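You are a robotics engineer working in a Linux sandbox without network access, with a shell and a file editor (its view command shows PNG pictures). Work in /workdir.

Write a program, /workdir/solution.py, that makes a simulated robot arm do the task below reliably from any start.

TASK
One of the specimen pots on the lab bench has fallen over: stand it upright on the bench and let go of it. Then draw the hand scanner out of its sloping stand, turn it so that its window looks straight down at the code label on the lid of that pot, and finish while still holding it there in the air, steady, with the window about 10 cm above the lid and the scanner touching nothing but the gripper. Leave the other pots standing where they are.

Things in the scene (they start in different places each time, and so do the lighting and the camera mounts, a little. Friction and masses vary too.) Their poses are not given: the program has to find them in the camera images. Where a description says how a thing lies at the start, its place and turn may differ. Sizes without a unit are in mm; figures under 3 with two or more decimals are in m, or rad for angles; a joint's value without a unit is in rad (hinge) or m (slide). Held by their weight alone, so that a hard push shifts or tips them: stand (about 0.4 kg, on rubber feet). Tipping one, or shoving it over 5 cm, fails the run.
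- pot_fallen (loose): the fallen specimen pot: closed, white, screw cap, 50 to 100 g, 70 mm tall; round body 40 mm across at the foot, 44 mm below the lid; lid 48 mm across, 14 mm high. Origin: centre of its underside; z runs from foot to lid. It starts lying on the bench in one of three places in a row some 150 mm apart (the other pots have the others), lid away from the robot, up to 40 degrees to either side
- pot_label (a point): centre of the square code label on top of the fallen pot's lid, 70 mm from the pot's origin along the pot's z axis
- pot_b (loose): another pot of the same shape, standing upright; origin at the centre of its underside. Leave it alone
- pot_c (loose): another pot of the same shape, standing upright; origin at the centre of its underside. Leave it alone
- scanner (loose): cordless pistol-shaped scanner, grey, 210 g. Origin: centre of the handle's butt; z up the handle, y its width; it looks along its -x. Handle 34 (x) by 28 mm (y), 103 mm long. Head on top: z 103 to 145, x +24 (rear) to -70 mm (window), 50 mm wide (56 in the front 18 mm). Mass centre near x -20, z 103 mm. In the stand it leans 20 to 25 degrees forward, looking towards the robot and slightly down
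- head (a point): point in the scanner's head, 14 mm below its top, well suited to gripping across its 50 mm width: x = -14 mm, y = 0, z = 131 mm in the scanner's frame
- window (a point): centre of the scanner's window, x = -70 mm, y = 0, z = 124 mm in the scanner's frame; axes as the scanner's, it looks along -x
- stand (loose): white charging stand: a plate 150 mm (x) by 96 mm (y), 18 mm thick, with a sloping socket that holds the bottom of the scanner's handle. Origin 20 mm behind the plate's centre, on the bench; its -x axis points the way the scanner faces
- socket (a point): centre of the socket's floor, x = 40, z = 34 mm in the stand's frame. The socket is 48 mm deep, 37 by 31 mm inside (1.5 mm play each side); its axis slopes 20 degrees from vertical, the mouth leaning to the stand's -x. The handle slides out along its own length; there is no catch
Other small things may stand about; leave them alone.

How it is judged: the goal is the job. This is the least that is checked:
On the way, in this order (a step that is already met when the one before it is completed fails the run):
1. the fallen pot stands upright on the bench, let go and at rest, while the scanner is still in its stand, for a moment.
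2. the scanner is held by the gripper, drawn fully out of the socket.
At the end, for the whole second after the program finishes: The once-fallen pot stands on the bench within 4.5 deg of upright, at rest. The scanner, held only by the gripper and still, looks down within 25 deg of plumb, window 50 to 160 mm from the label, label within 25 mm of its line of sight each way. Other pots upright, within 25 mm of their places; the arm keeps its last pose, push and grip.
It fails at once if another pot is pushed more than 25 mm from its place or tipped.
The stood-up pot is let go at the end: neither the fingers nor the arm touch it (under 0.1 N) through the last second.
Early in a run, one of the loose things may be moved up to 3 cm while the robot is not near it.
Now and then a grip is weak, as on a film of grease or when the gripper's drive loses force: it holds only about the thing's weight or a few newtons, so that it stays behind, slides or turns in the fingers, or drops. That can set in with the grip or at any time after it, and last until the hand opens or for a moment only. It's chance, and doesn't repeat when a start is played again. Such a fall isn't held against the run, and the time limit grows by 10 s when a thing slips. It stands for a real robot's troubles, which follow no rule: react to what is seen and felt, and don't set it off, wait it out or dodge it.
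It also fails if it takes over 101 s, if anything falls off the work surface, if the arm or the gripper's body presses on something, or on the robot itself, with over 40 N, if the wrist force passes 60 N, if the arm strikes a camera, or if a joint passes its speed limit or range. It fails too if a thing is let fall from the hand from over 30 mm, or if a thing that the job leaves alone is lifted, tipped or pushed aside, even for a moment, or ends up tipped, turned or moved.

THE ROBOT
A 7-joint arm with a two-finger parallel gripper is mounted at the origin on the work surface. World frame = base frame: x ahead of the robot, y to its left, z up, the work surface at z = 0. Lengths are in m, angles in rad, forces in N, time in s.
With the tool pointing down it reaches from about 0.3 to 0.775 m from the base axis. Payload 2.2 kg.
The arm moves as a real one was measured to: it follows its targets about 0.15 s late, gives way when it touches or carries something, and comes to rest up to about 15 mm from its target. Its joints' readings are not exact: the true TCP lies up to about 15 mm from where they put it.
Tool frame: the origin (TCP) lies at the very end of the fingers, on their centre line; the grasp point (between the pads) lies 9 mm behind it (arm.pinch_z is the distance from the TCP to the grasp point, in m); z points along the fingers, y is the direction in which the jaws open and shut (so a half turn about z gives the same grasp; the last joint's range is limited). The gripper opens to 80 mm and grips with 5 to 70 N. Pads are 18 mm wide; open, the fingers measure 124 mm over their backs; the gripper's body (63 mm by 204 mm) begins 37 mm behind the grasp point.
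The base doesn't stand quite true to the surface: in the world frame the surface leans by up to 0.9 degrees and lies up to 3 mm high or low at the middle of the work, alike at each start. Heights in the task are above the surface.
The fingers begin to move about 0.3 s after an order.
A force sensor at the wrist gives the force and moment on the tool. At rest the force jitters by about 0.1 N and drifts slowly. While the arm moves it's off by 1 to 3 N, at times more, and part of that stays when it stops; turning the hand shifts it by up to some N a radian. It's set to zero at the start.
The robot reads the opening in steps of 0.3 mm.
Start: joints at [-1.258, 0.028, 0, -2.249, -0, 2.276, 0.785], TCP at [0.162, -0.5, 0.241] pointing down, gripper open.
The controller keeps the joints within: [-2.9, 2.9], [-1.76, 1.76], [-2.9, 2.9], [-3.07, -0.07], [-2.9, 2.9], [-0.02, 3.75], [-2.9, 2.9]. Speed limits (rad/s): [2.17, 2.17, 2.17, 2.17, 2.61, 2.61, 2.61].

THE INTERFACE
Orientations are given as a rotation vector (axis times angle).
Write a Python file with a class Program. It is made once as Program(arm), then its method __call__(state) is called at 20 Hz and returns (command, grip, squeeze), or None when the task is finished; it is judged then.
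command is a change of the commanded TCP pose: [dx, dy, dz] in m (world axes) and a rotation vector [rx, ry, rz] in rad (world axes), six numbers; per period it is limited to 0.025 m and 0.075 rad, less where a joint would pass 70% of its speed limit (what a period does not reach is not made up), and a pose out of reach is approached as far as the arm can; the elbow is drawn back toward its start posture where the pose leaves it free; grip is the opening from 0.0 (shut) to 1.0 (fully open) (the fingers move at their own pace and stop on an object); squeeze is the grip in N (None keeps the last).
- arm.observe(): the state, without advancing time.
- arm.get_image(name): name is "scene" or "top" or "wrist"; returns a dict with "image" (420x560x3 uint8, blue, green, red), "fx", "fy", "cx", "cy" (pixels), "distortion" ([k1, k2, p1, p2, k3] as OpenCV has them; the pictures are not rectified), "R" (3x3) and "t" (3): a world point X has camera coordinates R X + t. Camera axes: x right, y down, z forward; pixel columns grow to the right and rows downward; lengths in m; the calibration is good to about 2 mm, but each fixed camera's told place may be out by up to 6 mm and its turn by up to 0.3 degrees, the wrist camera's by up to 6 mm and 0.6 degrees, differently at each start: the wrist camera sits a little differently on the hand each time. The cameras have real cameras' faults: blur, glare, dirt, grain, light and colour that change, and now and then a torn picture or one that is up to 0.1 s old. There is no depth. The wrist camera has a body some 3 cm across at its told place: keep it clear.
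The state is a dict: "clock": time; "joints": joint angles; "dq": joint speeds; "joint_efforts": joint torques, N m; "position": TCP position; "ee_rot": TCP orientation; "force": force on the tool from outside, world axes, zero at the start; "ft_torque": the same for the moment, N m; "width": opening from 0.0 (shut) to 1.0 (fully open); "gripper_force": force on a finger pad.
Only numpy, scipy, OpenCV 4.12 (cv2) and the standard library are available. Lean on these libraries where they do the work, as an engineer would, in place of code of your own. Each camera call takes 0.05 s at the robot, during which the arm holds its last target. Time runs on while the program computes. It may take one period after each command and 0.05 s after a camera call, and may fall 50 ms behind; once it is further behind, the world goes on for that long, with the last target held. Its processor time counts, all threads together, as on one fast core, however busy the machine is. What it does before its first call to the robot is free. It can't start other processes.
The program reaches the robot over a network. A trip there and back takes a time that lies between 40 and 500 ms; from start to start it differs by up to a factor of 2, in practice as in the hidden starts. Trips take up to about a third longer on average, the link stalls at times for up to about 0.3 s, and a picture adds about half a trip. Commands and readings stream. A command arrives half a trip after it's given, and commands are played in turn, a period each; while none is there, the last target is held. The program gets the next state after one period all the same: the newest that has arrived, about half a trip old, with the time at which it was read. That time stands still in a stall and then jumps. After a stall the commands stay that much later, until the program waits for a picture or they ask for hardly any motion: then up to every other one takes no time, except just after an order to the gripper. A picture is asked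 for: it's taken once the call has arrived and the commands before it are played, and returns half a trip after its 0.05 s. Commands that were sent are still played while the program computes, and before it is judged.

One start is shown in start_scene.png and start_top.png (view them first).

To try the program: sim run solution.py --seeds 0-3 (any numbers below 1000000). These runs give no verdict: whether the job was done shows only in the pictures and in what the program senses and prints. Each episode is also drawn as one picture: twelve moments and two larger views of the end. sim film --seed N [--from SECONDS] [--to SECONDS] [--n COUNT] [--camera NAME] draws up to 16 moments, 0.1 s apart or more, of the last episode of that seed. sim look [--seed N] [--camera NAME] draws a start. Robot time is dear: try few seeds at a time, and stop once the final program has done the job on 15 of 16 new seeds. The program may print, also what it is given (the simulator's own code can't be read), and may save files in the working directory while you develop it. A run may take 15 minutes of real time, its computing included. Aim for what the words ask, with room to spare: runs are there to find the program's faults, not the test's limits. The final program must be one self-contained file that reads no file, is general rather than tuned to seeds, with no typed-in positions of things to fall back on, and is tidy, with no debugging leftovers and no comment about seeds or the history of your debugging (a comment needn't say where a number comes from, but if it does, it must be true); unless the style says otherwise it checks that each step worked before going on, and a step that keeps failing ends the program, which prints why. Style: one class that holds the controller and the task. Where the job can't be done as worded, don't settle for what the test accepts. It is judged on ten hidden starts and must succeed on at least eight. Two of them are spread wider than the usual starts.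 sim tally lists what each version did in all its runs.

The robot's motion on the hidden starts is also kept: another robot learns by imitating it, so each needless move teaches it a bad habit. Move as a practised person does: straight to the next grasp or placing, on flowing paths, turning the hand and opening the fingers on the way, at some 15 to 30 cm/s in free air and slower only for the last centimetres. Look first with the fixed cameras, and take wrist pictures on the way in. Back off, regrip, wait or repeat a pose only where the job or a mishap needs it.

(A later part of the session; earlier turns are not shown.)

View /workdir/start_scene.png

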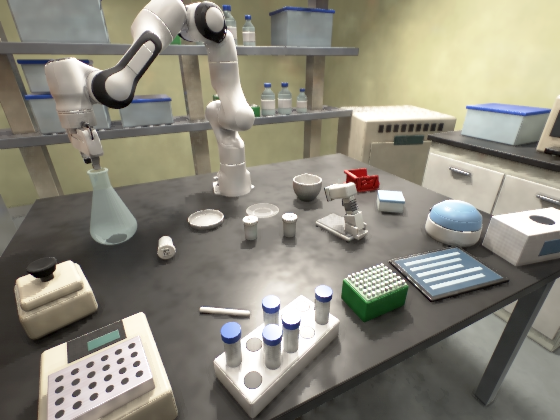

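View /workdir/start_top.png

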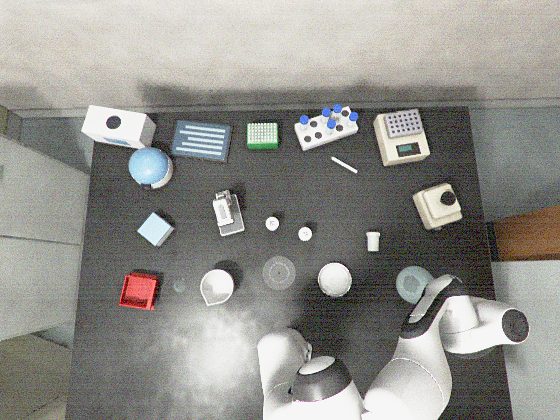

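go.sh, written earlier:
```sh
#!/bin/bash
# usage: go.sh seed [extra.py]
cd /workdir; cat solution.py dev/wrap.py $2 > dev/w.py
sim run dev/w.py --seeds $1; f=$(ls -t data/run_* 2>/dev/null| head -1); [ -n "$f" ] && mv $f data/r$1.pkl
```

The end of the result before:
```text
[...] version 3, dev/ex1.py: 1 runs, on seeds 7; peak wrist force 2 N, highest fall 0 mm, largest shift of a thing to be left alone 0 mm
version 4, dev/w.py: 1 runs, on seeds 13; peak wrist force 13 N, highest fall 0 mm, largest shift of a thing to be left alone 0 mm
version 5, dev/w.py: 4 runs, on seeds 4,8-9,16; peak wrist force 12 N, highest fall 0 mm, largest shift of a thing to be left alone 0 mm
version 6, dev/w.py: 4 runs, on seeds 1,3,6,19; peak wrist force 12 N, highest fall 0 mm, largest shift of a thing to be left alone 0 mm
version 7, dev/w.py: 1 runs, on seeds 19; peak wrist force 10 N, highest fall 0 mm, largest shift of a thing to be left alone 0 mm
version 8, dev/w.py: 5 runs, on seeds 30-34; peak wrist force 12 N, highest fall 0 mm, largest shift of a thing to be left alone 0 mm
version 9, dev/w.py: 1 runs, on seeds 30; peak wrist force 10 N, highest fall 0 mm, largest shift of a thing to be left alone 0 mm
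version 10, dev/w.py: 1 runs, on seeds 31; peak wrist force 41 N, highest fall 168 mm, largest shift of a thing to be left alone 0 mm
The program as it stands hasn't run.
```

```bash
cd /workdir && python dev/off.py 2>&1 | grep -v '^   \(peek\|spot\)' | cut -c1-150 | head -90
```

```bash
cd /workdir && f(){ (echo "FAULTS=$2"; cat dev/inj.py) > dev/x.py; dev/go.sh $1 dev/x.py; }; f 31 "{1:('open',1.0,0.5),3:('open',1.4,0.5)}"
```

```text
0 0.43s [0.68] [0.87 0.86 0.8  0.6  0.57 0.56 0.54 0.53] [] [0.5  0.12]
   grasp w0.043 o0.074 d0.0 same True cost 0.8 room 48 appr 3.3 50 0.14s 0.06s [-0.17  0.68  0.27 -1.94  0.2   2.23  1.39]
   scan d0.0 cost 0.3 room 64 appr 1.9 53 q4 -2.09 aim 0.6 99 [ 0.16  0.16 -0.26 -2.22  1.21  2.18 -1.38] T 10.9
1 0.39s [0.66 0.46] [0.8  0.77 0.76 0.57 0.56 0.54 0.52] [] [ 0.39 -0.24]
   grasp w0.043 o0.074 d0.0 same True cost 0.4 room 34 appr 2.0 60 0.13s 0.06s [-0.52  0.51  0.15 -2.24 -0.7   2.33  0.36]
   scan d0.0 cost 0.3 room 64 appr 2.9 63 q4 -1.65 aim 0.5 88 [-0.5   0.38  0.   -1.8  -0.11  1.32 -2.48] T 11.0
2 0.41s [0.77 0.49] [0.87 0.86 0.86 0.64 0.64 0.61 0.59 0.58] [] [ 0.53 -0.2 ]
   grasp w0.043 o0.074 d0.4 same True cost 1.2 room 18 appr 2.2 60 0.13s 0.06s [-0.53  0.82  0.16 -1.64 -0.08  2.1   0.99]
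   scan d0.0 cost 0.2 room 64 appr 1.8 57 q4 -1.85 aim 0.6 99 [ 0.07  0.22 -0.21 -2.17  1.59  2.62 -1.23] T 9.8
3 0.31s [0.75 0.46] [0.88 0.88 0.85 0.65 0.65 0.61] [] [ 0.52 -0.43]
   grasp w0.048 o0.074 d1.5 same False cost 12.5 room 5 appr 1.9 57 0.10s 0.05s [-1.12  0.96  0.55 -1.58 -0.58  2.41 -1.48]
   grasp w0.043 o0.074 d0.0 same True cost 0.3 room 47 appr 1.3 77 0.10s 0.04s [-0.5   1.   -0.07 -1.28  0.05  1.78  0.74]
   scan d0.0 cost 0.2 room 64 appr 2.9 50 q4 -1.60 aim 0.8 99 [-0.52  0.53  0.04 -1.58 -0.26  1.27 -2.63] T 15.5
4 0.30s [0.79 0.56] [0.82 0.78 0.76 0.63 0.59 0.54 0.52] [] [ 0.51 -0.22]
   grasp w0.048 o0.074 d1.5 same True cost 3.7 room 13 appr 2.0 59 0.11s 0.05s [-0.58  0.94  0.13 -1.4  -0.05  1.81  1.31]
   scan d0.0 cost 0.4 room 64 appr 2.4 57 q4 -1.46 aim 0.8 99 [-0.18  0.54  0.1  -1.57 -0.25  1.25 -2.58] T 11.0
5 0.30s [0.63] [0.85 0.85 0.83 0.6  0.6  0.59 0.53 0.5 ] [] [0.43 0.1 ]
   grasp w0.043 o0.074 d0.0 same True cost 0.8 room 41 appr 3.2 50 0.10s 0.06s [-0.14  0.61  0.29 -2.06 -0.05  2.17  1.09]
   scan d0.0 cost 0.3 room 64 appr 2.1 64 q4 -1.30 aim 0.6 99 [-0.15  0.39  0.17 -1.8  -0.04  1.31 -2.31] T 11.7
6 0.37s [0.73 0.48] [0.83 0.74 0.73 0.58 0.57 0.57 0.55 0.54] [] [0.47 0.05]
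   grasp w0.043 o0.074 d0.0 same True cost 0.7 room 48 appr 3.0 50 0.14s 0.06s [-0.19  0.68  0.26 -1.92 -0.11  2.09  1.01]
   scan d0.0 cost 0.3 room 64 appr 2.1 60 q4 -1.36 aim 0.8 99 [-0.11  0.46  0.16 -1.69  0.12  1.29 -2.14] T 11.7
7 0.32s [0.8  0.43] [0.88 0.87 0.86 0.6  0.6  0.57 0.57 0.55] [] [0.58 0.07]
   grasp w0.043 o0.074 d0.0 same True cost 0.7 room 48 appr 3.2 50 0.10s 0.05s [-0.19  0.9   0.24 -1.51  0.09  1.98  1.33]
   scan d0.0 cost 0.3 room 64 appr 1.6 64 q4 -1.70 aim 0.5 99 [ 0.07  0.29 -0.07 -2.06  1.51  2.62 -1.18] T 10.6
8 0.35s [0.82] [0.87 0.86 0.83 0.62 0.61 0.59 0.57 0.54] [] [ 0.46 -0.14]
   grasp w0.07 o0.08 d6.0 same True cost 6.4 room 45 appr 2.4 60 0.19s 0.08s [-0.44  0.47  0.17 -2.38 -0.1   2.9   1.6 ]
   grasp w0.043 o0.074 d0.0 same True cost 0.4 room 45 appr 1.4 59 0.14s 0.06s [-0.12  1.    0.11 -1.28 -0.11  1.78  0.8 ]
   scan d0.0 cost 0.2 room 63 appr 2.2 64 q4 -1.79 aim 0.6 99 [-0.4   0.44 -0.02 -1.74  0.59  1.5  -1.74] T 14.3
9 0.29s [0.57] [0.82 0.82 0.78 0.63 0.6  0.58 0.56] [] [0.58 0.07]
   grasp w0.043 o0.074 d0.0 same True cost 0.7 room 41 appr 3.3 53 0.09s 0.04s [-0.03  0.98  0.25 -1.34 -0.28  1.79  0.77]
   scan d0.4 cost 0.7 room 64 appr 1.9 64 q4 -1.26 aim 0.7 99 [-0.02  0.16 -0.15 -2.26  1.68  2.42 -1.47] T 11.2
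10 0.29s [0.69 0.46] [0.84 0.81 0.78 0.61 0.6  0.6  0.58] [] [0.5  0.01]
   grasp w0.043 o0.074 d0.7 same True cost 2.4 room 16 appr 3.0 59 0.09s 0.04s [-0.23  0.75  0.24 -1.77 -0.13  1.98  1.35]
   scan d0.0 cost 0.6 room 64 appr 2.5 54 q4 -1.32 aim 0.6 99 [ 0.05  0.39  0.16 -1.8  -0.02  1.31 -2.3 ] T 12.2
11 0.29s [0.7  0.45] [0.83 0.8  0.73 0.64 0.61 0.57 0.56 0.52 0.5 ] [] [ 0.56 -0.11]
   grasp w0.043 o0.074 d0.0 same True cost 0.5 room 32 appr 2.5 60 0.10s 0.04s [-0.42  0.88  0.19 -1.51  0.01  1.92  1.12]
   scan d0.0 cost 0.2 room 65 appr 1.5 60 q4 -2.24 aim 0.7 99 [ 0.04  0.3  -0.26 -2.06  1.52  2.55 -1.19] T 9.5
12 0.29s [0.81 0.64] [0.88 0.85 0.82 0.68 0.66 0.63 0.6  0.54] [] [0.62 0.11]
   grasp w0.043 o0.074 d0.4 same True cost 1.1 room 24 appr 3.5 52 0.10s 0.04s [-0.03  1.01  0.24 -1.28 -0.14  1.93  1.08]
   scan d0.0 cost 0.2 room 57 appr 1.7 58 q4 -1.57 aim 0.6 99 [ 0.33  0.22 -0.16 -2.17  1.68  2.72 -1.24] T 10.8
13 0.29s [0.73 0.55] [0.86 0.84 0.84 0.63 0.6  0.6  0.59 0.52] [] [0.47 0.05]
   grasp w0.043 o0.074 d0.0 same True cost 0.7 room 48 appr 3.0 50 0.09s 0.04s [-0.18  0.67  0.26 -1.93 -0.12  2.09  1.  ]
   scan d0.0 cost 0.3 room 64 appr 1.9 64 q4 -1.60 aim 0.9 99 [ 0.07  0.48  0.15 -1.66 -0.03  1.26 -2.3 ] T 11.5
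14 0.29s [0.8  0.66] [0.88 0.87 0.86 0.62 0.6  0.58] [] [ 0.43 -0.28]
   grasp w0.043 o0.074 d0.0 same True cost 0.4 room 48 appr 2.0 60 0.10s 0.04s [-0.55  0.61  0.14 -2.04 -0.66  2.26  0.28]
   scan d0.0 cost 0.2 room 63 appr 2.2 64 q4 -1.79 aim 0.5 91 [-0.46  0.38  0.04 -1.81 -0.07  1.31 -2.41] T 10.4
15 0.29s [0.84 0.64] [0.89 0.86 0.84 0.63 0.62 0.6  0.6  0.55] [] [ 0.48 -0.25]
   grasp w0.043 o0.074 d0.0 same True cost 0.4 room 40 appr 1.9 60 0.09s 0.04s [-0.62  0.83  0.14 -1.59 -0.08  1.93  0.9 ]
   scan d0.0 cost 0.2 room 64 appr 1.9 62 q4 -1.82 aim 0.6 99 [-0.31  0.19 -0.26 -2.17  1.15  2.09 -1.41] T 10.0
16 0.31s [0.79 0.43] [0.81 0.8  0.76 0.62 0.59 0.58 0.56] [] [ 0.45 -0.09]
   grasp w0.043 o0.074 d1.5 same True cost 5.0 room 11 appr 2.6 60 0.09s 0.04s [-0.35  0.53  0.19 -2.21 -0.53  2.48  1.1 ]
   scan d0.0 cost 0.2 room 64 appr 3.2 44 q4 -1.36 aim 0.5 84 [-0.45  0.35  0.01 -1.85 -0.21  1.35 -2.58] T 12.1
17 0.46s [0.7  0.46] [0.88 0.87 0.86 0.62 0.61 0.59 0.58 0.5 ] [] [ 0.42 -0.2 ]
   grasp w0.048 o0.074 d1.5 same True cost 2.7 room 16 appr 1.9 57 0.15s 0.07s [-0.58  0.71  0.15 -1.84 -0.2   2.02  1.14]
   scan d0.0 cost 0.2 room 64 appr 2.2 70 q4 -1.27 aim 0.7 99 [-0.18  0.16 -0.27 -2.22  1.22  2.18 -1.38] T 10.6
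18 0.43s [0.66 0.47] [0.8  0.79 0.75 0.56 0.55 0.53] [] [ 0.54 -0.09]
   grasp w0.043 o0.074 d0.0 same True cost 0.5 room 48 appr 2.5 60 0.14s 0.08s [-0.42  0.82  0.19 -1.63  0.06  2.    1.17]
   scan d0.0 cost 0.2 room 64 appr 2.3 61 q4 -1.42 aim 1.3 99 [-0.32  0.55  0.12 -1.54 -0.22  1.23 -2.52] T 11.6
19 0.42s [0.83 0.5 ] [0.88 0.86 0.72 0.62 0.6  0.59 0.56 0.53] [] [ 0.36 -0.41]
   grasp w0.07 o0.08 d6.0 same True cost 6.6 room 18 appr 1.7 44 0.14s 0.07s [-0.9   0.59  0.05 -2.14 -0.03  2.79  2.09]
   grasp w0.043 o0.074 d0.0 same True cost 0.5 room 42 appr 1.4 68 0.14s 0.08s [-0.71  0.67  0.08 -1.91 -0.12  2.08  0.76]
   scan d0.0 cost 0.4 room 63 appr 3.0 50 q4 -1.62 aim 0.8 99 [-0.46  0.43 -0.03 -1.73 -0.24  1.32 -2.63] T 13.8
20 0.42s [0.76] [0.85 0.84 0.77 0.63 0.59 0.58 0.57] [] [ 0.39 -0.18]
   grasp w0.048 o0.074 d1.5 same True cost 3.1 room 15 appr 2.0 60 0.14s 0.06s [-0.55  0.62  0.19 -2.01 -0.17  2.1   0.44]
   scan d0.0 cost 0.3 room 63 appr 1.8 51 q4 -1.67 aim 1.0 99 [-0.33  0.54  0.09 -1.56 -0.24  1.24 -2.56] T 9.9
21 0.31s [0.77] [0.86 0.85 0.82 0.63 0.58 0.57 0.51 0.51] [] [0.62 0.04]
   grasp w0.043 o0.074 d0.0 same True cost 0.6 room 32 appr 3.1 50 0.10s 0.04s [-0.2   1.    0.22 -1.3   0.06  1.87  1.3 ]
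   scan d0.0 cost 0.2 room 64 appr 1.8 60 q4 -1.83 aim 0.7 99 [ 0.25  0.21 -0.29 -2.17  1.45  2.43 -1.27] T 10.7
22 0.31s [0.79 0.45] [0.88 0.86 0.86 0.64 0.64 0.62 0.56 0.54] [] [0.6  0.04]
   grasp w0.043 o0.074 d0.0 same True cost 0.7 room 44 appr 3.2 52 0.09s 0.04s [-0.07  1.01  0.23 -1.27 -0.26  1.77  0.77]
   scan d0.0 cost 0.2 room 63 appr 1.8 64 q4 -1.79 aim 0.6 99 [ 0.36  0.08 -0.22 -2.33  1.47  2.48 -1.32] T 10.5
23 0.37s [0.84 0.53] [0.9  0.89 0.83 0.66 0.64 0.6  0.59 0.57] [] [ 0.51 -0.08]
   grasp w0.043 o0.074 d0.0 same True cost 0.6 room 48 appr 2.6 60 0.09s 0.06s [-0.35  0.77  0.21 -1.74 -0.15  1.99  0.9 ]
   scan d0.0 cost 0.2 room 64 appr 2.3 63 q4 -1.66 aim 0.7 99 [-0.51  0.54  0.07 -1.57 -0.24  1.25 -2.59] T 11.3
```

```text
seed 31: ran (55.37 s, 4.29 s of it while the program computed)
  peaks (forces smoothed over 0.04 s; joint_speed as a share of its limit): {'wrist_N': 5.85, 'joint_speed': 0.62}
  printed:
    0.84 survey pot [637.3 -65.2] up False docked True stand [530.5 289.9] trip 0.30 [[0.76, 0.6], [0.84, 0.79, 0.7, 0.7, 0.59, 0.59, 0.51], []]
    1.02 grasp w43 o74 dis 0.0 cost 0.5 room 27
    5.02 pot offset [  1.4 -12.3   4.8] m 0.81 moves [None, None, [-18.0, 8.0], [-2.0, 0.0]]
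    5.02 grasp w43 o74 dis 0.0 cost 0.4 room 42
    8.10 closed w 42.6 g 25 err [ 2.4 -0.1 -1.2] F [-0.2  0.2  0.4]
    8.10 spot [690.1   6.4] cost 3.2 room 41
    9.76 WEAK 0.3
    10.4 s: the thing slipped out of the fingers
    16.04 survey pot [665.8 -13.9] up False docked True stand [530.5 289.8] trip 0.32 [[0.75, 0.6], [0.83, 0.79, 0.79, 0.7, 0.59, 0.56, 0.56, 0.56, 0.55, 0.54, 0.5, 0.47], []]
    16.04 grasp w43 o74 dis 0.4 cost 1.2 room 21
    20.97 pot offset [-0.1 -5.7  7. ] m 0.70 moves [[0.0, 0.0], [0.0, 0.0], [4.0, -4.0], None]
    20.97 grasp w43 o74 dis 0.4 cost 0.9 room 27
    24.13 closed w 42.0 g 22 err [-0.7  0.3  0.8] F [0.1 0.2 0.5]
    24.13 spot [667.4 -11. ] cost 2.6 room 36
    24.13 firm 21.5
    27.10 held pinch [-1.5 -0.  39.3] -> [ 0.5 -0.2 36.3] [-0.  -0.6  0.3] [0.81] sag [-0.6  1.9  4.1]
    29.14 lowered; touch z -2.9 tilt 1.0
    29.14 grasp w50 o80 dis 0.0 cost 0.2 room 64
    33.27 scanner d [ 1.6 -5.2 -2.4] seat [-0.1  0.  -0.2] [-0.1 -0.1  0.3] m 0.71
    36.42 closed w 49.3 g 59 err [-0.6 -0.5  0.3] F [-0.7  0.4  2.1]
    36.42 aim cost 6.0 room 21
    38.38 WEAK 0.0
    39.4 s: the thing slipped out of the fingers
    44.97 survey pot [676.6 -17.2] up True docked False stand [535.1 294. ] trip 0.32 [[0.47], [0.82, 0.8, 0.7, 0.58, 0.56, 0.55, 0.55, 0.54, 0.53], [0.66, 0.53, 0.5]]
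    45.0 s: no grasp is within reach and clear of the other things
    47.56 survey pot [676.5 -17.2] up True docked False stand [535.3 296.1] trip 0.32 [[0.43], [0.81, 0.8, 0.71, 0.63, 0.59, 0.56, 0.56, 0.55, 0.54], [0.66, 0.51]]
    47.6 s: no grasp is within reach and clear of the other things
    50.00 survey pot [676.5 -17.2] up True docked False stand [535.4 296.4] trip 0.32 [[0.43], [0.8, 0.8, 0.7, 0.59, 0.56, 0.56, 0.55, 0.51, 0.51], [0.65, 0.51]]
    50.0 s: no grasp is within reach and clear of the other things
    52.07 survey pot [676.5 -17.2] up True docked False stand [535.4 296.5] trip 0.32 [[0.46], [0.8, 0.8, 0.71, 0.59, 0.56, 0.56, 0.55, 0.51, 0.45], [0.65, 0.51]]
    52.1 s: no grasp is within reach and clear of the other things
    Giving up: too many steps went wrong.
    52.07 end
seed 31 drawn, picture: /workdir/pics/film_43_31.png
1 run
```

View /workdir/pics/film_43_31.png

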